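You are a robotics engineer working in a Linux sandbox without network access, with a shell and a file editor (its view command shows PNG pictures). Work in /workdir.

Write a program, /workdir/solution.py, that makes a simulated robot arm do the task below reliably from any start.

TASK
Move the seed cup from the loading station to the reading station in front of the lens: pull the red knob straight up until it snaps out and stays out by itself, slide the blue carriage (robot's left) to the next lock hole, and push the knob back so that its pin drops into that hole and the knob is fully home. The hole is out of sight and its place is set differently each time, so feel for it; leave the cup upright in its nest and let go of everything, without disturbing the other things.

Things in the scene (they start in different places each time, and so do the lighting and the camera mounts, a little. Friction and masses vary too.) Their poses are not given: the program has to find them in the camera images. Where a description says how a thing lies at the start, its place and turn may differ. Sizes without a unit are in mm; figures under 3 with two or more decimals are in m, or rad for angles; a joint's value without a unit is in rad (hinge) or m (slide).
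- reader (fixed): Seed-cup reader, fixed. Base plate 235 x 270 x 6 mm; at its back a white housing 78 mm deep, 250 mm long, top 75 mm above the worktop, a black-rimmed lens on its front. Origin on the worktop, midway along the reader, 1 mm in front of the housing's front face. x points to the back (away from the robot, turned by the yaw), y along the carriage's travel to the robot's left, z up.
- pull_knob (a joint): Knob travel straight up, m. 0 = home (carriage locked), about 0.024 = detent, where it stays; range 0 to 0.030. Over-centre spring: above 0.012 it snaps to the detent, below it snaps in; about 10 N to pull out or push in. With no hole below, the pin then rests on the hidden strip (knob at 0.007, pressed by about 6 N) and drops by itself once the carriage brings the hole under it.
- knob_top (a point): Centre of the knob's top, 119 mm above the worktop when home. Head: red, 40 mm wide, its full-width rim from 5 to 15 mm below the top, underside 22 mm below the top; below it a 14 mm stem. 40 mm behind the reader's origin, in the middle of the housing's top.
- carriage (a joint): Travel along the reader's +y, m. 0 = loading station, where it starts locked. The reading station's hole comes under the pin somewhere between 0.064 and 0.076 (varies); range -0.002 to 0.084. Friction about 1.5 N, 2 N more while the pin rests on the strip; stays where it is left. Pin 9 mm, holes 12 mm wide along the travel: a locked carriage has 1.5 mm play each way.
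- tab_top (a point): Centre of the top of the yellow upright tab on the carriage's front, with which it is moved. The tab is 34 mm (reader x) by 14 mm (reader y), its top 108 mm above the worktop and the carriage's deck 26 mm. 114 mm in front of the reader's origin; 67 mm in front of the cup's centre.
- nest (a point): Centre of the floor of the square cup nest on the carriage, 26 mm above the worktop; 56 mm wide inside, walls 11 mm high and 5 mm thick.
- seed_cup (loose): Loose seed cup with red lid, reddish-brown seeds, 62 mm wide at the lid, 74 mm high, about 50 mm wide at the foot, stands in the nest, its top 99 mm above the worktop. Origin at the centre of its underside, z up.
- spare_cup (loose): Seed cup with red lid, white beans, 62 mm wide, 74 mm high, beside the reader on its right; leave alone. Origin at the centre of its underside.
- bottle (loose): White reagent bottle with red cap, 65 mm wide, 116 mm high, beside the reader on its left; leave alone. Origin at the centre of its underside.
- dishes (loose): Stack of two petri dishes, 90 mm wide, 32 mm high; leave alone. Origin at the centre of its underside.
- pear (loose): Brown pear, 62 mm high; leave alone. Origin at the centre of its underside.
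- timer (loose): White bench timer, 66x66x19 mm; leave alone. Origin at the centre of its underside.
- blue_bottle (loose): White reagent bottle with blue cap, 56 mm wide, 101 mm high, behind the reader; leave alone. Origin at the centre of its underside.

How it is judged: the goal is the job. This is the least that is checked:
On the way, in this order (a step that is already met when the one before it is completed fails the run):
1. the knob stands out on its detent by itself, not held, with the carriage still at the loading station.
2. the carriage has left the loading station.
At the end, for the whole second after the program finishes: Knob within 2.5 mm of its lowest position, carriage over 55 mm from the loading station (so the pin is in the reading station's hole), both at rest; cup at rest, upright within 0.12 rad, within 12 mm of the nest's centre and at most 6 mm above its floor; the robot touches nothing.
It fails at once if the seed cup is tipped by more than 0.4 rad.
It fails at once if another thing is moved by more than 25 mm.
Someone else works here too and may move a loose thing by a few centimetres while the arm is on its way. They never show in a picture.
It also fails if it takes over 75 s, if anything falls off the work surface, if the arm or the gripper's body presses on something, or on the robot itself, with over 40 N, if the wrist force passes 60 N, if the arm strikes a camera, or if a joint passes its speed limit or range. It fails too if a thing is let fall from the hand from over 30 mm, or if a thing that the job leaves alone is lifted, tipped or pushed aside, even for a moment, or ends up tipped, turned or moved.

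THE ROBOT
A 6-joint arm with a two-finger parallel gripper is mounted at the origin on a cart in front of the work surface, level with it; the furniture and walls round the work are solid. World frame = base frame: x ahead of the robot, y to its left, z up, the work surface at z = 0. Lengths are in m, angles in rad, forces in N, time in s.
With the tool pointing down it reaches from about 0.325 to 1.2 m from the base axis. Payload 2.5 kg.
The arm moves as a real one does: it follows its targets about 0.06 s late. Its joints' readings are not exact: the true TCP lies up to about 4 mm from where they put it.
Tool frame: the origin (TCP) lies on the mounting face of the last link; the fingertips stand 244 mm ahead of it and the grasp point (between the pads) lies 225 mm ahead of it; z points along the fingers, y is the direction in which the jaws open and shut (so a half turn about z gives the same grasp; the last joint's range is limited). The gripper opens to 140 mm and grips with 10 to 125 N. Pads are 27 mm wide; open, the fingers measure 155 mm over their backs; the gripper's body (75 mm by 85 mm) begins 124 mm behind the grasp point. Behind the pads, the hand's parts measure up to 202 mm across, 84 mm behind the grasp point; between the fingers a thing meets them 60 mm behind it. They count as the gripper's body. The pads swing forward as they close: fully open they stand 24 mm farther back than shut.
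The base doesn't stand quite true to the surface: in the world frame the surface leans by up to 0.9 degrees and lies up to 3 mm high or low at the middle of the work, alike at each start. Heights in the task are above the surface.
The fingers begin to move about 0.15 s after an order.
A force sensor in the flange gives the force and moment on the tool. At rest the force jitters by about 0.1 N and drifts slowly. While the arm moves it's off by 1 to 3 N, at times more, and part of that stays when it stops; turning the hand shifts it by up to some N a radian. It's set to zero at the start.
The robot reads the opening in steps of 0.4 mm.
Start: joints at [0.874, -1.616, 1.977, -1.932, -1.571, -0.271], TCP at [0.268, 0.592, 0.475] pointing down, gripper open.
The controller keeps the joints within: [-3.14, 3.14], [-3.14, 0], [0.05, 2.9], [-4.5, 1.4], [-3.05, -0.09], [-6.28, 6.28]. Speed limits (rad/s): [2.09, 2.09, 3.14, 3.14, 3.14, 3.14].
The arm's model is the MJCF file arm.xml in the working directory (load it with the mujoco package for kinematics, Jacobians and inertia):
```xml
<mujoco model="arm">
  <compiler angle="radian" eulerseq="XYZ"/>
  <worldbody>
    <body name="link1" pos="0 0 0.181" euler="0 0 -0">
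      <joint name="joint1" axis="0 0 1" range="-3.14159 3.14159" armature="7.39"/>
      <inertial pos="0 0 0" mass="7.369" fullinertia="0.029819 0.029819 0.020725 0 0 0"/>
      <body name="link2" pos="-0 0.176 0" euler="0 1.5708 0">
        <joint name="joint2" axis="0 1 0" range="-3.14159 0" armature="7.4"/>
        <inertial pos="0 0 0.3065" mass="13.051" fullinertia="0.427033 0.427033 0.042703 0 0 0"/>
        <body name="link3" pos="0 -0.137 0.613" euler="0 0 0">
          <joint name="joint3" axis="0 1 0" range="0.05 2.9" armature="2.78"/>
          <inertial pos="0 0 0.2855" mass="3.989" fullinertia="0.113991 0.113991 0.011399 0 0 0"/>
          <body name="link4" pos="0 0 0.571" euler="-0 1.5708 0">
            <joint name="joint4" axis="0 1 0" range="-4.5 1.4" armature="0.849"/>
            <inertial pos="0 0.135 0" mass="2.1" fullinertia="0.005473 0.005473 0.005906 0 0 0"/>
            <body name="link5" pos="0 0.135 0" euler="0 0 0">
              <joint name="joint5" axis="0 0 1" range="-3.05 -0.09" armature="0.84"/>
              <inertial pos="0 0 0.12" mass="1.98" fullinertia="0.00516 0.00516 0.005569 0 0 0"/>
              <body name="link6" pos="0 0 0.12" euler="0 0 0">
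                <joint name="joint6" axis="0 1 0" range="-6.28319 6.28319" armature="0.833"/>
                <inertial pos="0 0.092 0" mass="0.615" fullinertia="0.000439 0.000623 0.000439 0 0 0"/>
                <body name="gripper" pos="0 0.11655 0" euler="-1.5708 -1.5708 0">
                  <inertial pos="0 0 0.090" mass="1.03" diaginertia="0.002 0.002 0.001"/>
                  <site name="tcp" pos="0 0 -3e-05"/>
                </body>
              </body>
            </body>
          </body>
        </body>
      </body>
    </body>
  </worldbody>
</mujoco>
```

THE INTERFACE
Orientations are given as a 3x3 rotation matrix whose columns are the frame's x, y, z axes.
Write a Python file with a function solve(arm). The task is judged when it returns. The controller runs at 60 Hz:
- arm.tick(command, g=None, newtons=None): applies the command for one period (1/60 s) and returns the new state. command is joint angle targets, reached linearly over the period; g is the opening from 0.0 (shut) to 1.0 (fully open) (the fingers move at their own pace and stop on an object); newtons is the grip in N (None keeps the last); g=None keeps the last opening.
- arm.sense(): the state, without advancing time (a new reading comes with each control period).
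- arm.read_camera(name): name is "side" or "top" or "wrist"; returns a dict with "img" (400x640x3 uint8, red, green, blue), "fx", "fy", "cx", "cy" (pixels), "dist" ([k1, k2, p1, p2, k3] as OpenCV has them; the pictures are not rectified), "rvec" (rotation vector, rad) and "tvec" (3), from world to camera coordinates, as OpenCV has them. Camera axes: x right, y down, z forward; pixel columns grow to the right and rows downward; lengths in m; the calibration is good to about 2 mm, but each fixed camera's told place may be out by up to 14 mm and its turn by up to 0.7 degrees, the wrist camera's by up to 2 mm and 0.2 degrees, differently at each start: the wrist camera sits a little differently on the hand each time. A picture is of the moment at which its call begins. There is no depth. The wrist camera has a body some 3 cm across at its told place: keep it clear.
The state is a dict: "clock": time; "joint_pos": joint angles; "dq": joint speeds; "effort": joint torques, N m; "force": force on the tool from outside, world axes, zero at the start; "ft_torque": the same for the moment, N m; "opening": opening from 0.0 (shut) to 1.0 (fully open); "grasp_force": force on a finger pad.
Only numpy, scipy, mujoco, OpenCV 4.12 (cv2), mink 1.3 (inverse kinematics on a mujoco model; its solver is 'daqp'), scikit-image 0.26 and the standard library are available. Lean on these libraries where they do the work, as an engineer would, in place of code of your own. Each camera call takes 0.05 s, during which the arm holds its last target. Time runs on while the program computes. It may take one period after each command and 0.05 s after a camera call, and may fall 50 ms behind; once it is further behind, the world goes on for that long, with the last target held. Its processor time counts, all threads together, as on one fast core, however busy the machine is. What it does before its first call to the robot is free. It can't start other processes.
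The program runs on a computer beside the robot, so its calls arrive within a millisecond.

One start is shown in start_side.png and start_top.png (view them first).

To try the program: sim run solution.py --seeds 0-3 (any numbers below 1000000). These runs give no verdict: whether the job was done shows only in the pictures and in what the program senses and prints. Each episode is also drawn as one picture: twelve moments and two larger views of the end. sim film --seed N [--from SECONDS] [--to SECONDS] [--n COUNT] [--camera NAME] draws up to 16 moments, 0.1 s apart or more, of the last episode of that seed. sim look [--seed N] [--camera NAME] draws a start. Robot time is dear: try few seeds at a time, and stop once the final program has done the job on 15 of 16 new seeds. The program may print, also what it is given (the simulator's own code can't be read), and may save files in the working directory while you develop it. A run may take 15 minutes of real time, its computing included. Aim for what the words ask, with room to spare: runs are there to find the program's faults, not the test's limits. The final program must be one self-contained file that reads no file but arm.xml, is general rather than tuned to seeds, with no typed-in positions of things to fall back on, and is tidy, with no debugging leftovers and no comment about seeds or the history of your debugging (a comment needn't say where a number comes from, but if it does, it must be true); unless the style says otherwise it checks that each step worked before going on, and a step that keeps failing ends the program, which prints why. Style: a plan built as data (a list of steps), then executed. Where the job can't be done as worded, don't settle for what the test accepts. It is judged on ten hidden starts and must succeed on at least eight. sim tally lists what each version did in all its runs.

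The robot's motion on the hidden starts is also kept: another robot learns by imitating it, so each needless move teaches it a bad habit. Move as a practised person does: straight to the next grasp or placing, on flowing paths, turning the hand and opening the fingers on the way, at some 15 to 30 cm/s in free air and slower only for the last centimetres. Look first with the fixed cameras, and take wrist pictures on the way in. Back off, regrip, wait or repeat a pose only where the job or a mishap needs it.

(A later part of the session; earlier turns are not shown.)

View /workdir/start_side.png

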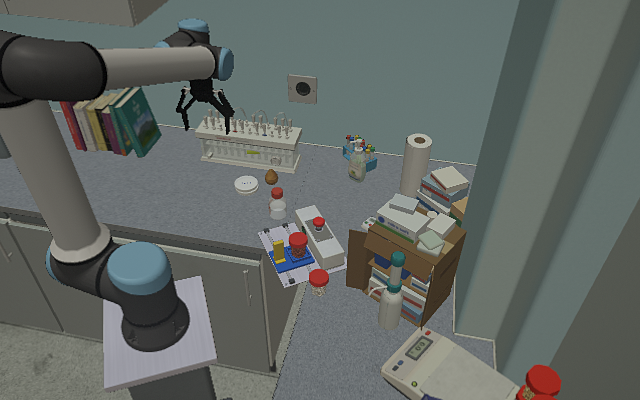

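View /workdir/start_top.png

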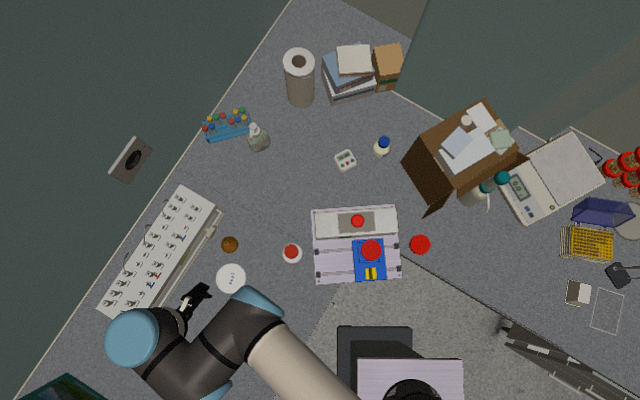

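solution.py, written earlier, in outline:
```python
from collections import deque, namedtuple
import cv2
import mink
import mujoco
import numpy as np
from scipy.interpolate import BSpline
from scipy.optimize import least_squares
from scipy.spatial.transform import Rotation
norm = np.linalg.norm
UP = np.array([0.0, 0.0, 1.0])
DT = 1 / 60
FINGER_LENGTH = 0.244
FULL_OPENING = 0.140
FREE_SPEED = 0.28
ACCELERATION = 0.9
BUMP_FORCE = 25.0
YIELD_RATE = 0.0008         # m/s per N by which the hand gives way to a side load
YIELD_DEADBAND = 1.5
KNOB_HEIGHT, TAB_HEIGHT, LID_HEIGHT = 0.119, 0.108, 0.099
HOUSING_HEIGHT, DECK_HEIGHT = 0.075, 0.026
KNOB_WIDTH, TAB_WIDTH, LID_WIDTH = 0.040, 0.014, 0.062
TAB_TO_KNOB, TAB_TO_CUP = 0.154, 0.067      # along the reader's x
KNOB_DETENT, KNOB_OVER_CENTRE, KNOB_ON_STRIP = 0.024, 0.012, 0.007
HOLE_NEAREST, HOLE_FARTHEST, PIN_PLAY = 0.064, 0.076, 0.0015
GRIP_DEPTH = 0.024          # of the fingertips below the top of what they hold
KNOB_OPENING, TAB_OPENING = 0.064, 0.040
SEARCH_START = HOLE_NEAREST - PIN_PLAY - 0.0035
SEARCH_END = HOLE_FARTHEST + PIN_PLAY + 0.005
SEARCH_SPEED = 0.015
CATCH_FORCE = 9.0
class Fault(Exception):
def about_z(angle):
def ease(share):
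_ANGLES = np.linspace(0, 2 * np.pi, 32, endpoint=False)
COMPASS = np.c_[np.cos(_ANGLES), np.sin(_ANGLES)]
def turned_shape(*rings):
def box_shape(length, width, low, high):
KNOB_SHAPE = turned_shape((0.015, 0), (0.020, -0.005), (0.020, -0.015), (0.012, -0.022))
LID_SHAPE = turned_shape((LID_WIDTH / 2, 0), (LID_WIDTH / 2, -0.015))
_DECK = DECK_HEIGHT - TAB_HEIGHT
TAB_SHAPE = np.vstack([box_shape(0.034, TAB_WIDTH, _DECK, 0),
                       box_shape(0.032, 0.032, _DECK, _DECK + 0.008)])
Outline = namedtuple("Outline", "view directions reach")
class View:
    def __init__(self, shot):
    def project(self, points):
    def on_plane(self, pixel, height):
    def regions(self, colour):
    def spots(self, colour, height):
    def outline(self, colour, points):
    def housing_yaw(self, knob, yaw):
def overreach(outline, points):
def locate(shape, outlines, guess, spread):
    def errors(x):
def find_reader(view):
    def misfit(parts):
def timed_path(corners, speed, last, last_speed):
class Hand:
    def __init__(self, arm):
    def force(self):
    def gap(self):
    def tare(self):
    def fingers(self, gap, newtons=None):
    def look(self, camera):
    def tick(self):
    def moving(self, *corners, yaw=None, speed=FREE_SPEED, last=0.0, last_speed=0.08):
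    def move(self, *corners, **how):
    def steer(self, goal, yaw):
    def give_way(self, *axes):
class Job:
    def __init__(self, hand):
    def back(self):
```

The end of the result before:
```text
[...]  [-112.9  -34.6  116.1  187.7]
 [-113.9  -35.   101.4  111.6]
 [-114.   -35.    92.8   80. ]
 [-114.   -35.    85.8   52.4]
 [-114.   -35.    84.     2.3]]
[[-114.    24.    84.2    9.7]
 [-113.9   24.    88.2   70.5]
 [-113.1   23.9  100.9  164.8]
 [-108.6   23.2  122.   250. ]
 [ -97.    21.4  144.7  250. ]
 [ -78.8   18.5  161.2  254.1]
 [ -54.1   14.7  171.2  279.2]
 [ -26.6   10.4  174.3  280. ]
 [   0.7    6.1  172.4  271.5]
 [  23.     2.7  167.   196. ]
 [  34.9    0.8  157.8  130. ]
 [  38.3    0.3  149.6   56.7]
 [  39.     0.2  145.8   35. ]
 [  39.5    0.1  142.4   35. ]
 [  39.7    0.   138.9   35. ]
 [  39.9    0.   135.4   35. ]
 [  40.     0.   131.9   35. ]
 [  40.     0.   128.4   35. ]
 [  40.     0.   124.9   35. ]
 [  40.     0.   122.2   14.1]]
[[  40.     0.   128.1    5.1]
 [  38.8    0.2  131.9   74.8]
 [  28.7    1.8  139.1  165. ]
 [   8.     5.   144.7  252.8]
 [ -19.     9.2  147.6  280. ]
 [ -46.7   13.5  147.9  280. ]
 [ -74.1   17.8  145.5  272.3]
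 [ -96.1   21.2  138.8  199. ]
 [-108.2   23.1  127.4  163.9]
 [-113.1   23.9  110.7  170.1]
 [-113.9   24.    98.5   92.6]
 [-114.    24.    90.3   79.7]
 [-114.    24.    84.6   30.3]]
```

```bash
cd /workdir; cat solution.py devtail.py > dev.py; sim run dev.py --seeds 0-1; python -c "import matplotlib; print('mpl')"
cat > lg.py <<'E'
import pickle,sys,numpy as np,mujoco
from solution import about_z
np.set_printoptions(precision=1,suppress=True,floatmode='fixed')
d=pickle.load(open(sys.argv[1],'rb')); R=about_z(d['yaw']); m=mujoco.MjModel.from_xml_path('arm.xml'); D=mujoco.MjData(m)
for s in d['log'][::int(sys.argv[2])]:
    if len(sys.argv)>3 and not any(k in s['name'] for k in sys.argv[3:]): continue
    D.qpos[:]=s['joint_pos']; mujoco.mj_kinematics(m,D)
    print('%.2f'%s['clock'],s['name'][:14],(D.site_xpos[0]-[0,0,.244]-d['knob'])@R*1e3,(s['force']-s['zero'])@R,'%.1f %.0f'%(s['opening']*140,s['grasp_force']))
E
python lg.py data/r_66* 3
```

```text
seed 0: ran (14.18 s)
  peaks (forces smoothed over 0.04 s; joint_speed as a share of its limit): {'wrist_N': 17.5, 'joint_speed': 0.25}
  printed:
    knob travel 25.3
    knob travel 0.3
    Done: the carriage is locked 80 mm from the loading station.
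    662_164 knob z 121.5 yaw -9.7 [-154.   -34.6  -11. ]
seed 1: ran (13.27 s)
  peaks (forces smoothed over 0.04 s; joint_speed as a share of its limit): {'wrist_N': 16.23, 'joint_speed': 0.28}
  printed:
    knob travel 25.1
    knob travel -0.8
    Done: the carriage is locked 73 mm from the loading station.
    579_208 knob z 121.0 yaw 22.2 [-154.   -34.9  -11. ]
seed 0 drawn, picture: /workdir/pics/film_11_0.png
seed 1 drawn, picture: /workdir/pics/film_11_1.png
2 run
0.07 reach the knob [-459.7  355.5  109.6] [-0.0  0.2 -0.1] 140.2 0
0.12 reach the knob [-459.5  355.3  109.6] [-0.4  0.4 -0.0] 140.2 0
0.17 reach the knob [-458.5  354.5  109.6] [-0.8  0.8  0.6] 140.2 0
0.22 reach the knob [-456.6  353.1  109.4] [-1.4  1.1 -0.4] 137.9 0
0.27 reach the knob [-453.4  350.7  109.2] [-1.1  0.7 -0.6] 126.0 0
0.32 reach the knob [-448.3  346.8  108.7] [-1.5  1.3  0.6] 113.7 0
0.37 reach the knob [-441.2  341.4  108.2] [-1.9  2.1  0.4] 101.0 0
0.42 reach the knob [-432.4  334.7  107.4] [-1.8  0.6 -0.4] 88.3 0
0.47 reach the knob [-422.0  326.9  106.5] [-0.1  0.6 -0.4] 76.0 0
0.52 reach the knob [-411.0  318.5  105.6] [ 0.7  0.4 -0.9] 65.3 0
0.57 reach the knob [-399.8  310.1  104.6] [ 0.8  1.0 -1.9] 64.1 0
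0.62 reach the knob [-388.6  301.6  103.6] [ 0.1  0.2 -0.5] 64.1 0
0.67 reach the knob [-377.5  293.2  102.6] [0.8 0.5 0.5] 64.1 0
0.72 reach the knob [-366.3  284.7  101.6] [ 0.7 -0.8 -0.3] 64.1 0
0.77 reach the knob [-355.2  276.3  100.5] [-0.2 -0.9  1.5] 64.1 0
0.82 reach the knob [-344.1  267.9   99.4] [ 0.3 -0.8  0.5] 64.1 0
0.87 reach the knob [-332.9  259.4   98.2] [ 1.9 -1.2 -0.9] 64.1 0
0.92 reach the knob [-321.8  251.0   97.1] [ 2.3 -1.1 -1.3] 64.1 0
0.97 reach the knob [-310.7  242.6   95.9] [ 1.6 -1.8 -1.0] 64.1 0
1.02 reach the knob [-299.6  234.2   94.7] [ 3.8 -0.6 -0.3] 64.1 0
1.07 reach the knob [-288.5  225.8   93.4] [2.6 0.3 0.0] 64.1 0
1.12 reach the knob [-277.4  217.3   92.1] [ 2.3 -0.5 -0.1] 64.1 0
1.17 reach the knob [-266.2  208.9   90.8] [ 3.9 -1.4 -0.9] 64.1 0
1.22 reach the knob [-255.1  200.5   89.4] [ 4.8 -1.0 -1.1] 64.1 0
1.27 reach the knob [-244.0  192.1   88.0] [ 3.4 -1.6 -0.3] 64.1 0
1.32 reach the knob [-232.9  183.7   86.5] [ 2.7 -2.2 -0.9] 64.1 0
1.37 reach the knob [-221.8  175.3   85.0] [ 3.4 -0.2 -0.9] 64.1 0
1.42 reach the knob [-210.8  166.9   83.4] [ 3.7 -2.4 -1.1] 64.1 0
1.47 reach the knob [-199.7  158.5   81.7] [ 4.4 -2.6 -0.3] 64.1 0
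1.52 reach the knob [-188.6  150.1   80.0] [ 4.7 -1.8 -0.2] 64.1 0
1.57 reach the knob [-177.5  141.7   78.1] [ 3.8 -3.1 -0.1] 64.1 0
1.62 reach the knob [-166.5  133.4   76.3] [ 4.2 -2.7  0.7] 64.1 0
1.67 reach the knob [-155.4  125.0   74.4] [ 5.3 -3.7  0.1] 64.1 0
1.72 reach the knob [-144.4  116.6   72.3] [ 5.2 -2.0 -0.2] 64.1 0
1.82 reach the knob [-131.1  106.5   69.5] [-0.1  0.2  0.5] 64.1 0
1.87 reach the knob [-122.5   99.7   67.8] [ 4.4 -2.6  0.3] 64.1 0
1.92 reach the knob [-112.3   91.2   65.4] [ 5.8 -3.5  0.5] 64.1 0
1.97 reach the knob [-101.9   82.2   62.7] [ 6.0 -4.3 -0.2] 64.1 0
2.02 reach the knob [-91.7  73.2  59.9] [ 4.8 -3.9  0.3] 64.1 0
2.07 reach the knob [-81.6  64.2  56.8] [ 5.1 -4.7 -0.5] 64.1 0
2.12 reach the knob [-71.5  55.4  53.4] [ 4.1 -4.3  1.0] 64.1 0
2.17 reach the knob [-61.2  46.8  49.7] [ 4.1 -4.1 -0.2] 64.1 0
2.22 reach the knob [-50.8  38.6  45.5] [ 3.7 -5.0  0.4] 64.1 0
2.27 reach the knob [-40.3  30.6  40.7] [ 4.6 -3.6  1.2] 64.1 0
2.37 reach the knob [-28.0  21.2  33.4] [-0.2 -0.4  2.3] 64.1 0
2.42 reach the knob [-20.5  15.7  28.6] [ 5.0 -3.5  1.3] 64.1 0
2.47 reach the knob [-12.6   9.7  21.5] [ 6.3 -4.4  0.5] 64.1 0
2.52 reach the knob [-6.6  5.2 13.6] [ 6.0 -5.4 -0.2] 64.1 0
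2.57 reach the knob [-3.0  2.3  6.0] [ 6.5 -5.1 -0.3] 64.1 0
2.62 reach the knob [-1.3  0.9 -0.4] [ 5.6 -4.5 -1.2] 64.1 0
2.67 reach the knob [-0.6  0.3 -5.3] [ 5.0 -4.0 -0.9] 64.1 0
2.72 reach the knob [-0.3  0.1 -9.2] [ 4.9 -3.0 -0.8] 64.1 0
2.77 reach the knob [ -0.1   0.0 -12.9] [ 5.4 -2.9 -0.4] 64.1 0
2.82 reach the knob [  0.0  -0.0 -16.8] [ 5.3 -4.0 -0.0] 64.1 0
2.87 reach the knob [  0.0  -0.0 -20.5] [ 4.8 -4.5 -0.4] 64.1 0
2.92 reach the knob [ -0.1  -0.0 -23.1] [ 5.4 -3.6 -1.3] 64.1 0
2.97 grip the knob [ -0.1  -0.0 -24.2] [ 5.0 -3.6 -0.0] 64.1 0
3.02 grip the knob [ -0.1  -0.0 -24.3] [-0.2 -0.4  0.6] 64.1 0
3.07 grip the knob [ -0.0  -0.0 -24.2] [0.0 0.4 0.1] 64.1 0
3.12 grip the knob [ -0.0   0.0 -24.1] [ 0.2 -0.3 -0.2] 61.8 0
3.17 grip the knob [  0.0  -0.0 -24.0] [-0.4 -0.0 -0.5] 49.9 0
3.22 grip the knob [  0.1   0.2 -23.9] [-4.7 30.3 19.9] 38.0 23
3.27 grip the knob [ -0.0   0.7 -23.5] [-4.5 11.1  8.3] 37.2 41
3.32 grip the knob [  0.0   1.0 -23.4] [-4.8  6.7  9.2] 37.2 42
3.37 grip the knob [  0.0   1.3 -23.5] [-5.6  3.4 10.4] 37.2 42
3.42 pull the knob [  0.0   1.4 -23.5] [-5.6  2.4 10.6] 37.2 42
3.47 pull the knob [ -0.0   1.5 -23.4] [-4.6  2.4  7.2] 37.2 41
3.52 pull the knob [ -0.2   1.5 -23.0] [ 3.0  3.9 -4.4] 37.2 41
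3.57 pull the knob [ -0.3   1.5 -21.4] [ 5.2  3.5 -7.2] 37.2 40
3.62 pull the knob [ -0.2   1.5 -18.8] [  5.3   3.5 -10.8] 37.2 40
3.67 pull the knob [ -0.2   1.6 -15.9] [  4.5   3.4 -10.4] 37.2 40
3.72 pull the knob [ -0.0   1.7 -12.9] [ 1.8  2.7 -6.7] 37.2 41
3.77 pull the knob [ 0.0  1.7 -9.8] [-1.6  1.4 -0.1] 37.2 41
3.82 pull the knob [ 0.1  1.8 -6.6] [-3.8  1.0  4.5] 37.2 41
3.87 pull the knob [ 0.1  1.8 -3.5] [-5.5  0.6  4.6] 37.2 41
3.92 pull the knob [-0.0  1.8 -1.2] [-4.6  1.0  1.8] 37.2 41
3.97 pull the knob [-0.2  1.8 -0.1] [-2.8  1.0 -0.2] 37.2 41
4.02 let go of the  [-0.2  1.8  0.1] [-1.1  1.6 -1.0] 37.2 41
4.07 let go of the  [-0.2  1.8  0.2] [-0.8  1.8  0.9] 37.2 41
4.12 let go of the  [-0.2  1.8  0.1] [-1.1  1.4  1.1] 37.2 41
4.17 let go of the  [-0.2  1.8  0.0] [-1.0 -0.3 -0.3] 46.8 0
4.27 reach the tab [-0.2  1.8  0.0] [-0.6  0.1 -0.3] 63.7 0
4.32 reach the tab [-0.5  1.7  0.1] [-0.2  0.3 -0.6] 64.1 0
4.37 reach the tab [-1.5  1.7  0.6] [ 0.0 -0.1 -1.3] 64.1 0
4.42 reach the tab [-4.1  1.7  1.8] [ 0.5  0.2 -0.9] 64.1 0
4.47 reach the tab [-8.8  1.5  3.9] [ 0.9  0.4 -1.4] 64.1 0
4.52 reach the tab [-15.5   1.2   7.0] [ 1.1 -0.1 -1.1] 64.1 0
4.57 reach the tab [-24.5   0.6  10.8] [ 1.7  0.3 -1.0] 64.1 0
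4.62 reach the tab [-35.5  -0.5  15.1] [ 0.7 -0.5 -0.4] 64.1 0
4.67 reach the tab [-48.2  -2.2  19.3] [ 0.4 -1.0 -0.7] 64.1 0
4.72 reach the tab [-61.5  -4.5  23.0] [-0.4 -0.6  0.5] 64.1 0
4.77 reach the tab [-75.0  -7.2  25.9] [-1.2 -1.5  0.7] 64.1 0
4.82 reach the tab [-88.5 -10.3  28.0] [-0.0 -0.3 -0.0] 64.1 0
4.87 reach the tab [-102.0  -13.9   29.0] [-0.0 -0.7  1.0] 64.1 0
4.92 reach the tab [-115.2  -17.8   28.9] [-0.3 -0.0  1.3] 64.1 0
5.02 reach the tab [-129.9  -22.3   26.8] [3.7 0.2 1.0] 64.1 0
5.07 reach the tab [-136.9  -24.9   24.7] [-0.3 -0.9  0.3] 64.1 0
5.12 reach the tab [-143.9  -27.6   20.5] [-2.5 -0.7  0.5] 64.1 0
5.17 reach the tab [-148.9  -29.9   14.9] [-2.0 -2.3  0.4] 58.0 0
5.22 reach the tab [-152.0  -31.7    7.5] [-0.3 -1.2  1.6] 45.7 0
5.27 reach the tab [-153.6  -33.1   -1.4] [-0.1 -1.5  0.2] 40.3 0
5.32 reach the tab [-154.2  -34.0  -10.1] [-0.5 -0.6 -2.4] 39.9 0
5.37 reach the tab [-154.2  -34.5  -16.9] [-0.5 -0.5 -0.8] 39.9 0
5.42 reach the tab [-154.1  -34.7  -21.9] [-0.7 -0.2 -1.2] 39.9 0
5.47 reach the tab [-154.1  -34.7  -25.9] [-0.9 -0.3  0.1] 39.9 0
5.52 reach the tab [-154.0  -34.7  -29.7] [-0.8 -1.1  0.4] 39.9 0
5.57 reach the tab [-154.1  -34.7  -32.9] [-0.7 -0.8 -0.6] 39.9 0
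5.62 reach the tab [-154.1  -34.8  -34.8] [-1.0 -0.1 -0.5] 39.9 0
5.67 grip the tab [-154.1  -34.7  -35.3] [ 0.5 -0.0  0.6] 39.9 0
5.72 grip the tab [-154.1  -34.7  -35.2] [ 0.2  0.1 -0.2] 39.9 0
5.77 grip the tab [-154.0  -34.7  -35.1] [ 0.1 -0.0 -0.3] 39.9 0
5.82 grip the tab [-154.0  -34.7  -35.0] [ 0.1  0.4 -0.1] 34.2 0
5.87 grip the tab [-154.0  -34.7  -35.0] [-0.2  0.2  0.1] 21.9 0
5.92 grip the tab [-154.0  -34.6  -34.9] [-7.4  2.4 10.3] 12.7 28
5.97 grip the tab [-154.0  -34.6  -34.8] [-3.7  1.0  6.0] 12.7 28
6.02 slide up to th [-154.0  -34.5  -34.8] [-3.7  0.8  5.6] 12.7 28
6.07 slide up to th [-154.1  -34.2  -34.8] [ 0.8 -2.5 -0.5] 12.7 27
6.12 slide up to th [-154.1  -32.6  -34.7] [ 3.5 -3.7 -5.3] 12.7 27
6.17 slide up to th [-154.1  -29.0  -34.8] [ 2.4 -4.0 -3.2] 12.7 27
6.22 slide up to th [-154.0  -23.8  -34.9] [ 0.8 -4.1 -0.8] 12.7 27
6.27 slide up to th [-154.0  -17.9  -34.9] [-0.0 -3.0 -1.4] 12.7 27
6.32 slide up to th [-154.0  -11.8  -35.0] [ 1.6 -2.8 -2.9] 12.7 27
6.37 slide up to th [-154.0   -5.8  -35.0] [ 2.9 -2.7 -4.7] 12.7 27
6.42 slide up to th [-154.0    0.2  -35.1] [ 1.4 -2.2 -3.9] 12.7 27
6.47 slide up to th [-153.9    6.3  -35.1] [-0.2 -2.6 -0.1] 12.7 27
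6.52 slide up to th [-153.9   12.2  -35.2] [-0.2 -2.6 -0.9] 12.7 27
6.57 slide up to th [-153.9   17.7  -35.2] [ 1.2 -1.6 -3.1] 12.7 27
6.62 slide up to th [-153.9   21.7  -35.1] [ 1.4  0.6 -1.9] 12.7 27
6.67 slide up to th [-153.9   23.8  -35.2] [ 1.2 -0.1 -0.5] 12.7 27
6.72 let go of the  [-153.9   24.4  -35.2] [ 0.3 -1.0  0.5] 12.7 27
6.77 let go of the  [-153.9   24.4  -35.2] [ 0.6 -0.8  0.2] 12.7 27
6.82 let go of the  [-153.9   24.4  -35.2] [ 0.9  0.1 -0.5] 12.7 27
6.87 let go of the  [-153.9   24.4  -35.3] [-0.3  0.4 -0.4] 18.8 0
6.92 press the knob [-154.0   24.4  -35.3] [-0.3  0.2 -0.3] 31.1 0
6.97 press the knob [-154.0   24.3  -35.1] [-0.5  0.1 -0.7] 39.6 0
7.02 press the knob [-154.0   24.3  -34.4] [-0.3  0.2 -1.3] 39.9 0
7.07 press the knob [-154.0   24.3  -32.3] [-0.5  0.0 -1.5] 39.9 0
7.12 press the knob [-153.9   24.2  -28.0] [-0.7  0.6 -1.5] 39.9 0
7.17 press the knob [-153.4   24.2  -21.4] [-0.5  1.2 -0.6] 39.9 0
7.22 press the knob [-152.3   24.0  -12.6] [-1.5  0.8 -2.0] 39.9 0
7.27 press the knob [-149.9   23.6   -1.7] [-2.4  1.0 -1.4] 39.9 0
7.32 press the knob [-145.6   23.0   10.4] [-1.2  0.8  0.1] 39.9 0
7.37 press the knob [-139.4   22.1   22.0] [0.1 0.4 0.8] 34.2 0
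7.42 press the knob [-131.7   20.9   31.9] [-1.5 -0.1 -0.3] 21.9 0
7.47 press the knob [-122.3   19.4   40.0] [-0.2  0.2 -0.4] 9.2 0
7.52 press the knob [-111.2   17.7   46.6] [ 0.5 -0.6 -0.1] 0.4 0
7.57 press the knob [-98.6  15.7  51.4] [ 0.4 -0.0 -0.6] 0.0 0
7.62 press the knob [-85.1  13.6  54.4] [-0.2 -0.4  0.0] 0.0 0
7.67 press the knob [-71.3  11.4  55.6] [-0.5  0.4 -0.9] 0.0 0
7.72 press the knob [-57.4   9.2  55.6] [ 0.8  0.7 -0.0] 0.0 0
7.77 press the knob [-43.8   7.0  54.3] [ 0.3 -0.2  0.0] 0.0 0
7.82 press the knob [-31.0   4.9  52.2] [ 1.0  0.1 -0.3] 0.0 0
7.87 press the knob [-20.1   3.2  49.3] [ 0.3 -0.4  0.5] 0.0 0
7.92 press the knob [-11.8   1.8  45.5] [-0.6  1.2  0.1] 0.0 0
7.97 press the knob [-6.2  0.9 40.7] [ 0.1 -1.1 -0.5] 0.0 0
8.02 press the knob [-3.1  0.4 35.6] [ 0.1 -0.4 -0.9] 0.0 0
8.07 press the knob [-1.8  0.2 31.5] [-0.8  0.6 -0.2] 0.0 0
8.12 press the knob [-1.3  0.1 28.8] [-0.7 -0.3  0.6] 0.0 0
8.17 press the knob [-1.0  0.1 27.1] [-0.9 -0.6  1.1] 0.0 0
8.22 press the knob [-0.7  0.1 25.5] [-0.9 -0.5  1.5] 0.0 0
8.27 press the knob [-0.6  0.1 23.9] [-1.8 -0.4  4.0] 0.0 1
8.32 press the knob [-0.4  0.1 22.3] [-4.3 -0.6  7.1] 0.0 3
8.37 press the knob [-0.3  0.1 20.7] [-5.8 -1.3  8.7] 0.0 4
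8.42 press the knob [-0.3  0.1 19.0] [-6.9 -0.5 10.0] 0.0 4
8.47 press the knob [-0.2  0.1 17.3] [-7.1 -0.5  9.3] 0.0 4
8.52 press the knob [-0.2  0.1 15.5] [-6.4  0.2  7.1] -0.0 3
8.57 press the knob [-0.2  0.1 13.6] [-3.0  0.3  3.8] -0.0 1
8.62 press the knob [-0.1  0.1 11.8] [-0.4 -1.5  0.8] -0.0 0
8.67 return to the  [-0.0  0.0 10.1] [-0.4 -1.0 -0.1] -0.0 0
8.72 return to the  [-0.1 -0.0  9.4] [-0.4 -0.6  0.2] -0.0 0
8.77 return to the  [-0.3  0.1 10.3] [ 0.7 -0.4 -0.5] -0.0 0
8.82 return to the  [-1.5  0.2 13.0] [ 0.7 -0.4 -0.8] 2.3 0
8.87 return to the  [-5.1  0.7 16.6] [ 1.1 -0.8 -0.0] 14.2 0
8.92 return to the  [-11.5   1.7  20.1] [ 0.9 -1.0  1.7] 26.5 0
8.97 return to the  [-20.5   3.2  23.3] [ 1.0 -2.2  2.2] 38.4 0
9.02 return to the  [-32.0   5.0  25.8] [ 0.6 -0.9  1.7] 39.9 0
9.07 return to the  [-45.2   7.1  27.6] [-0.4 -1.6  1.6] 39.9 0
9.12 return to the  [-59.0   9.4  28.7] [-0.7 -1.4  2.0] 39.9 0
9.17 return to the  [-73.0  11.6  29.2] [ 0.1 -0.8  1.0] 39.9 0
9.22 return to the  [-86.8  13.8  29.0] [-0.7 -1.8  0.5] 39.9 0
9.27 return to the  [-100.7   16.0   28.2] [ 0.5 -0.4  1.6] 39.9 0
9.32 return to the  [-114.1   18.1   26.5] [-0.9 -0.3  1.2] 39.9 0
9.37 return to the  [-126.3   20.0   23.8] [-1.7 -0.2  1.5] 39.9 0
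9.42 return to the  [-136.1   21.6   19.8] [-1.9 -0.6  2.2] 39.9 0
9.47 return to the  [-143.3   22.7   14.7] [-1.2 -1.0  1.9] 39.9 0
9.52 return to the  [-148.3   23.5    8.4] [-2.0 -0.4  1.8] 39.9 0
9.57 return to the  [-151.5   24.1    0.3] [-0.9 -0.5  1.8] 39.9 0
9.62 return to the  [-153.2   24.3   -8.3] [ 0.3 -0.3  0.7] 39.9 0
9.67 return to the  [-153.9   24.3  -15.6] [-0.7 -1.3  0.4] 39.9 0
9.72 return to the  [-154.1   24.3  -20.9] [-1.0 -0.8 -0.2] 39.9 0
9.77 return to the  [-154.1   24.3  -25.2] [-1.0 -0.3  1.2] 39.9 0
9.82 return to the  [-154.0   24.4  -29.0] [ 0.0 -0.3  0.7] 39.9 0
9.87 return to the  [-154.0   24.3  -32.4] [-0.7 -0.6 -0.0] 39.9 0
9.92 return to the  [-154.1   24.3  -34.7] [-0.6 -0.4  0.2] 39.9 0
9.97 grip the tab a [-154.1   24.3  -35.5] [-0.1 -0.5  0.1] 39.9 0
10.02 grip the tab a [-154.0   24.3  -35.5] [-0.3 -0.1  0.5] 39.9 0
10.07 grip the tab a [-154.0   24.3  -35.4] [ 0.1 -0.1  0.3] 39.9 0
10.12 grip the tab a [-153.9   24.4  -35.3] [ 0.4 -0.1  0.2] 34.2 0
10.17 grip the tab a [-153.9   24.4  -35.3] [-0.4  0.0  0.2] 21.9 0
10.22 grip the tab a [-153.9   24.4  -35.2] [-5.6 -1.4  6.9] 12.7 28
10.27 grip the tab a [-153.9   24.4  -35.1] [-2.3 -0.2  3.9] 12.7 28
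10.32 feel for the h [-153.9   24.4  -35.1] [-2.1 -1.2  3.6] 12.7 28
10.37 feel for the h [-154.0   24.5  -35.1] [-0.5 -3.1  1.0] 12.7 28
10.42 feel for the h [-154.0   25.0  -35.1] [ 0.6 -3.6 -0.0] 12.7 27
10.47 feel for the h [-154.0   25.7  -35.1] [ 1.1 -2.7 -0.2] 12.7 27
10.52 feel for the h [-154.0   26.5  -35.1] [ 0.6 -2.9 -0.4] 12.7 27
10.57 feel for the h [-154.0   27.2  -35.1] [ 0.5 -3.2 -0.4] 12.7 27
10.62 feel for the h [-154.0   28.0  -35.1] [ 0.9 -2.9 -0.5] 12.7 27
10.67 feel for the h [-154.0   28.7  -35.1] [ 1.5 -2.9 -0.4] 12.7 27
10.72 feel for the h [-154.0   29.5  -35.1] [ 1.2 -3.0 -0.4] 12.7 27
10.77 feel for the h [-154.0   30.2  -35.1] [ 0.8 -2.9 -0.8] 12.7 27
10.82 feel for the h [-154.0   31.0  -35.1] [ 1.1 -3.1 -1.3] 12.7 27
10.87 feel for the h [-154.0   31.7  -35.1] [ 1.2 -2.9 -1.3] 12.7 27
10.92 feel for the h [-154.0   32.5  -35.1] [ 1.8 -2.8 -1.7] 12.7 27
10.97 feel for the h [-153.9   33.2  -35.1] [ 1.6 -2.6 -1.9] 12.7 27
11.02 feel for the h [-153.9   34.0  -35.1] [ 1.6 -3.0 -1.8] 12.7 27
11.07 feel for the h [-153.9   34.7  -35.1] [ 1.1 -2.6 -1.2] 12.7 27
11.12 feel for the h [-153.9   35.5  -35.2] [ 0.4 -3.4 -1.2] 12.7 27
11.17 feel for the h [-153.9   36.2  -35.2] [ 0.4 -3.0 -1.5] 12.7 27
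11.22 feel for the h [-153.9   37.0  -35.2] [ 0.5 -2.7 -2.4] 12.7 27
11.27 feel for the h [-153.9   37.7  -35.2] [ 0.8 -3.0 -1.4] 12.7 27
11.32 feel for the h [-153.9   38.5  -35.2] [ 0.6 -3.3 -1.4] 12.7 27
11.37 feel for the h [-153.9   39.2  -35.2] [ 0.6 -3.1 -1.4] 12.7 27
11.42 feel for the h [-153.9   40.0  -35.2] [ 1.1 -3.6 -1.8] 12.7 27
11.47 feel for the h [-153.9   40.8  -35.2] [ 1.4 -1.8 -3.1] 12.7 27
11.52 feel for the h [-153.9   41.5  -35.2] [ 1.2 -1.7 -1.7] 12.7 27
11.57 feel for the h [-153.9   42.3  -35.2] [ 0.7 -1.3 -0.6] 12.7 27
11.62 feel for the h [-153.9   43.0  -35.2] [ 0.5 -1.7 -0.7] 12.7 27
11.67 feel for the h [-153.9   43.8  -35.2] [ 0.7 -3.0 -0.4] 12.7 27
11.72 feel for the h [-153.9   44.4  -35.2] [-0.7 -9.7  3.1] 12.7 28
11.77 let go [-153.9   45.0  -35.2] [ -1.8 -15.2   5.6] 12.7 28
11.82 let go [-153.9   45.3  -35.2] [ -1.4 -17.1   5.3] 12.7 28
11.87 let go [-153.9   45.3  -35.2] [ -1.8 -16.9   5.8] 12.7 28
11.92 let go [-153.9   45.3  -35.3] [ 2.7 -1.8 -3.5] 15.0 2
11.97 let go [-154.0   45.7  -35.2] [ 0.2  0.4 -0.5] 26.9 0
12.02 withdraw [-153.9   45.8  -35.1] [ 0.4 -0.0 -0.8] 38.4 0
12.07 withdraw [-154.0   45.8  -34.8] [ 0.7 -0.3 -1.3] 39.9 0
12.12 withdraw [-154.0   45.8  -33.2] [ 0.5  0.1 -1.7] 39.9 0
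12.17 withdraw [-154.0   45.7  -29.7] [-0.2 -0.1 -2.8] 39.9 0
12.22 withdraw [-153.6   45.7  -23.8] [-0.5 -0.1 -1.6] 39.9 0
12.27 withdraw [-152.8   45.8  -15.7] [-1.2  0.3 -2.4] 39.9 0
12.32 withdraw [-151.0   45.8   -5.4] [-0.6  0.6 -2.2] 39.9 0
12.37 withdraw [-147.7   45.8    6.7] [-1.1  0.7 -2.0] 39.9 0
12.42 withdraw [-142.7   45.9   19.7] [-2.6  1.2 -0.4] 39.9 0
12.47 withdraw [-136.1   45.9   32.3] [-1.8  1.5  0.7] 39.9 0
12.52 withdraw [-128.2   45.9   43.9] [-1.0  1.4 -0.1] 39.9 0
12.57 withdraw [-119.7   45.9   53.9] [-0.1  2.0  0.9] 39.9 0
12.62 withdraw [-111.6   45.9   61.6] [0.2 0.4 1.7] 39.9 0
12.67 withdraw [-104.8   45.9   67.4] [ 0.1 -0.5  0.4] 39.9 0
12.72 withdraw [-99.6  45.9  71.4] [ 0.7 -0.1  0.1] 39.9 0
12.77 withdraw [-96.0  45.8  73.8] [1.0 0.3 0.6] 39.9 0
12.82 withdraw [-94.2  45.8  74.9] [ 0.9  0.1 -0.3] 39.9 0
Traceback (most recent call last):
  File "<string>", line 1, in <module>
    import matplotlib; print('mpl')
    ^^^^^^^^^^^^^^^^^
ModuleNotFoundError: No module named 'matplotlib'
```

View /workdir/pics/film_11_0.png

```bash
cd /workdir; python lg.py data/r_579* 1 "grip the knob" feel | tail -75; python - <<'E'
import pickle,glob,cv2,numpy as np
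L=[[p['img'] for p in pickle.load(open(f,'rb'))['pics'][2:]] for f in sorted(glob.glob('data/r_*'))]
cv2.imwrite('pics/a.png',np.vstack([np.hstack(l) for l in L])[:,:,::-1])
E
```

View /workdir/pics/a.png

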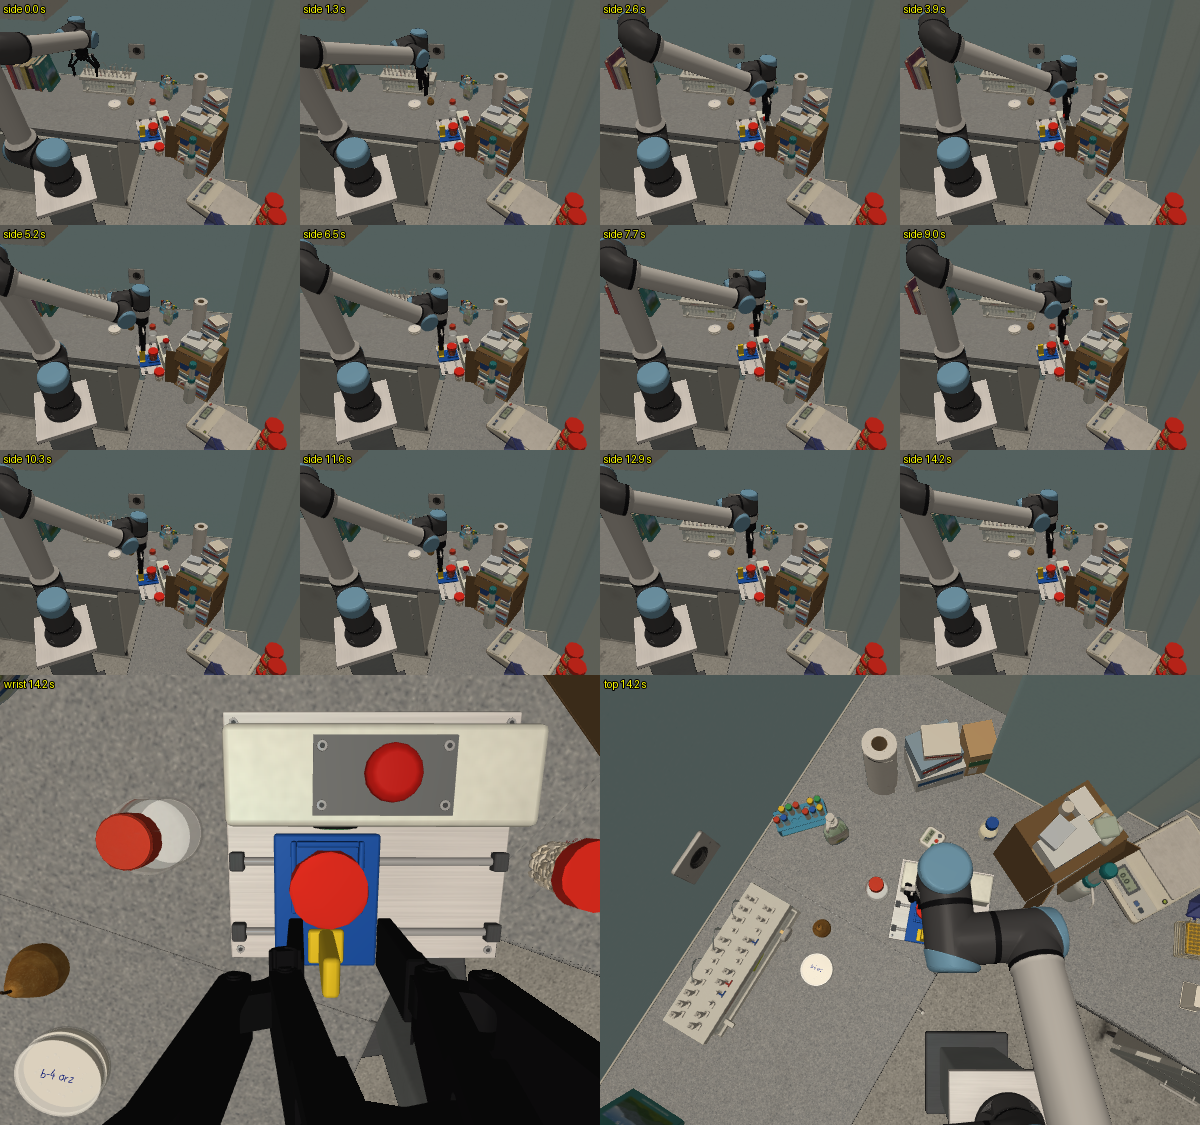

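```text
2.73 grip the knob [ -0.0  -0.0 -24.1] [-0.3  0.2 -0.3] 61.8 0
2.75 grip the knob [  0.0  -0.0 -24.0] [ 0.1 -0.2 -0.3] 58.0 0
2.77 grip the knob [ -0.0  -0.0 -24.0] [-0.1  0.0 -0.3] 54.1 0
2.78 grip the knob [  0.0  -0.0 -24.0] [ 0.1  0.2 -0.0] 49.9 0
2.80 grip the knob [  0.0  -0.0 -24.0] [-0.1  0.1 -0.3] 45.7 0
2.82 grip the knob [  0.0  -0.0 -24.0] [-0.4  0.0 -0.2] 41.5 0
2.83 grip the knob [  0.0   0.0 -24.0] [-3.1 14.6 20.6] 38.0 25
2.85 grip the knob [  0.1   0.1 -23.8] [-6.7  8.2 12.3] 37.2 40
2.87 grip the knob [  0.1   0.2 -23.7] [-6.3  7.1 12.2] 37.2 40
2.88 grip the knob [  0.1   0.3 -23.7] [-5.3  6.3  9.9] 37.2 40
2.90 grip the knob [  0.0   0.3 -23.7] [-4.7  5.7  9.8] 37.2 40
2.92 grip the knob [  0.1   0.4 -23.7] [-4.3  5.3  9.1] 37.2 40
2.93 grip the knob [  0.1   0.4 -23.7] [-4.6  4.5  9.1] 37.2 40
2.95 grip the knob [  0.0   0.5 -23.7] [-4.2  3.9  8.4] 37.2 40
2.97 grip the knob [  0.0   0.5 -23.7] [-4.3  3.5  8.4] 37.2 40
2.98 grip the knob [  0.0   0.5 -23.7] [-4.3  3.2  8.2] 37.2 40
9.87 feel for the h [-153.9   24.0  -35.5] [-3.3  0.1  4.4] 12.7 28
9.88 feel for the h [-153.9   24.0  -35.5] [-3.2  0.2  4.6] 12.7 28
9.90 feel for the h [-153.9   24.1  -35.5] [-2.9 -0.3  3.9] 12.7 28
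9.92 feel for the h [-153.9   24.1  -35.5] [-1.9 -1.2  1.7] 12.7 28
9.93 feel for the h [-153.9   24.2  -35.5] [ 0.3 -2.0 -0.7] 12.7 27
9.95 feel for the h [-153.9   24.3  -35.5] [ 1.2 -2.9 -3.3] 12.7 27
9.97 feel for the h [-153.9   24.4  -35.5] [ 2.4 -4.3 -5.4] 12.7 27
9.98 feel for the h [-153.9   24.6  -35.5] [ 3.3 -3.7 -6.0] 12.7 27
10.00 feel for the h [-153.9   24.7  -35.5] [ 3.3 -3.7 -6.0] 12.7 27
10.02 feel for the h [-153.9   25.0  -35.5] [ 2.8 -3.3 -5.3] 12.7 27
10.03 feel for the h [-153.9   25.2  -35.5] [ 2.0 -3.4 -3.4] 12.7 27
10.05 feel for the h [-153.9   25.4  -35.5] [ 0.8 -2.9 -0.6] 12.7 27
10.07 feel for the h [-153.9   25.7  -35.5] [-0.7 -2.9  1.0] 12.7 27
10.08 feel for the h [-153.9   25.9  -35.6] [-1.9 -3.4  3.4] 12.7 28
10.10 feel for the h [-153.9   26.2  -35.6] [-3.1 -3.0  4.0] 12.7 28
10.12 feel for the h [-153.9   26.4  -35.6] [-3.5 -3.3  4.3] 12.7 28
10.13 feel for the h [-153.9   26.7  -35.6] [-3.3 -3.2  4.3] 12.7 28
10.15 feel for the h [-153.9   26.9  -35.5] [-2.6 -3.3  3.6] 12.7 28
10.17 feel for the h [-153.9   27.2  -35.5] [-1.9 -3.2  2.6] 12.7 28
10.18 feel for the h [-153.9   27.4  -35.5] [-0.3 -3.2  0.5] 12.7 27
10.20 feel for the h [-153.9   27.7  -35.5] [ 1.0 -3.7 -1.5] 12.7 27
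10.22 feel for the h [-153.9   27.9  -35.5] [ 2.2 -3.9 -3.7] 12.7 27
10.23 feel for the h [-153.9   28.2  -35.5] [ 2.3 -3.7 -3.9] 12.7 27
10.25 feel for the h [-153.9   28.5  -35.5] [ 2.6 -3.7 -4.5] 12.7 27
10.27 feel for the h [-153.9   28.7  -35.5] [ 2.8 -3.8 -4.3] 12.7 27
10.28 feel for the h [-154.0   29.0  -35.5] [ 2.4 -3.9 -3.8] 12.7 27
10.30 feel for the h [-153.9   29.2  -35.5] [ 1.7 -3.8 -2.7] 12.7 27
10.32 feel for the h [-153.9   29.4  -35.6] [ 0.6 -3.8 -1.0] 12.7 27
10.33 feel for the h [-153.9   29.7  -35.6] [-0.5 -3.5  0.2] 12.7 27
10.35 feel for the h [-153.9   29.9  -35.6] [-1.8 -3.6  2.0] 12.7 28
10.37 feel for the h [-153.9   30.2  -35.6] [-2.0 -3.4  2.4] 12.7 28
10.38 feel for the h [-153.9   30.4  -35.6] [-1.9 -3.5  2.5] 12.7 28
10.40 feel for the h [-153.9   30.7  -35.6] [-1.7 -3.2  2.2] 12.7 28
10.42 feel for the h [-153.9   30.9  -35.6] [-1.6 -3.0  1.8] 12.7 28
10.43 feel for the h [-153.9   31.2  -35.6] [-1.4 -3.2  2.2] 12.7 28
10.45 feel for the h [-153.9   31.4  -35.6] [-0.9 -3.0  1.5] 12.7 28
10.47 feel for the h [-153.9   31.7  -35.6] [-0.6 -3.3  0.3] 12.7 28
10.48 feel for the h [-153.9   31.9  -35.6] [-0.1 -3.2  0.3] 12.7 27
10.50 feel for the h [-153.9   32.2  -35.6] [ 0.0 -3.2 -0.3] 12.7 27
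10.52 feel for the h [-153.9   32.4  -35.6] [ 0.1 -3.5 -0.3] 12.7 27
10.53 feel for the h [-153.9   32.7  -35.6] [-0.7 -2.3  0.2] 12.7 27
10.55 feel for the h [-153.9   33.0  -35.6] [-0.4  0.7  0.8] 12.7 27
10.57 feel for the h [-153.9   33.2  -35.6] [-0.5 -2.2  0.0] 12.7 27
10.58 feel for the h [-153.9   33.5  -35.6] [-0.2 -1.8  0.1] 12.7 27
10.60 feel for the h [-153.9   33.7  -35.6] [ 0.3 -2.2 -0.2] 12.7 27
10.62 feel for the h [-153.9   34.0  -35.6] [ 0.5 -1.9 -0.3] 12.7 27
10.63 feel for the h [-153.9   34.2  -35.6] [ 0.1 -1.9 -0.7] 12.7 27
10.65 feel for the h [-153.9   34.5  -35.6] [ 0.1 -1.9 -0.3] 12.7 27
10.67 feel for the h [-153.9   34.7  -35.6] [-0.0 -1.8 -0.3] 12.7 27
10.68 feel for the h [-153.9   35.0  -35.6] [-0.3 -2.2 -0.4] 12.7 27
10.70 feel for the h [-153.9   35.2  -35.6] [ 0.1 -2.0 -0.3] 12.7 27
10.72 feel for the h [-153.9   35.5  -35.6] [-0.2 -2.0 -0.6] 12.7 27
10.73 feel for the h [-153.9   35.7  -35.6] [ 0.2 -2.1 -0.8] 12.7 27
10.75 feel for the h [-153.9   36.0  -35.6] [ 0.6 -1.9 -0.9] 12.7 27
10.77 feel for the h [-153.9   36.2  -35.6] [ 0.4 -4.8 -1.7] 12.7 27
10.78 feel for the h [-153.9   36.4  -35.6] [ 1.1 -6.4 -3.1] 12.7 27
10.80 feel for the h [-153.9   36.7  -35.6] [ 1.1 -8.7 -4.1] 12.7 27
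10.82 feel for the h [-153.9   36.9  -35.6] [  1.7 -10.4  -5.2] 12.7 27
10.83 feel for the h [-153.9   37.1  -35.6] [  1.9 -12.5  -6.2] 12.7 27
```

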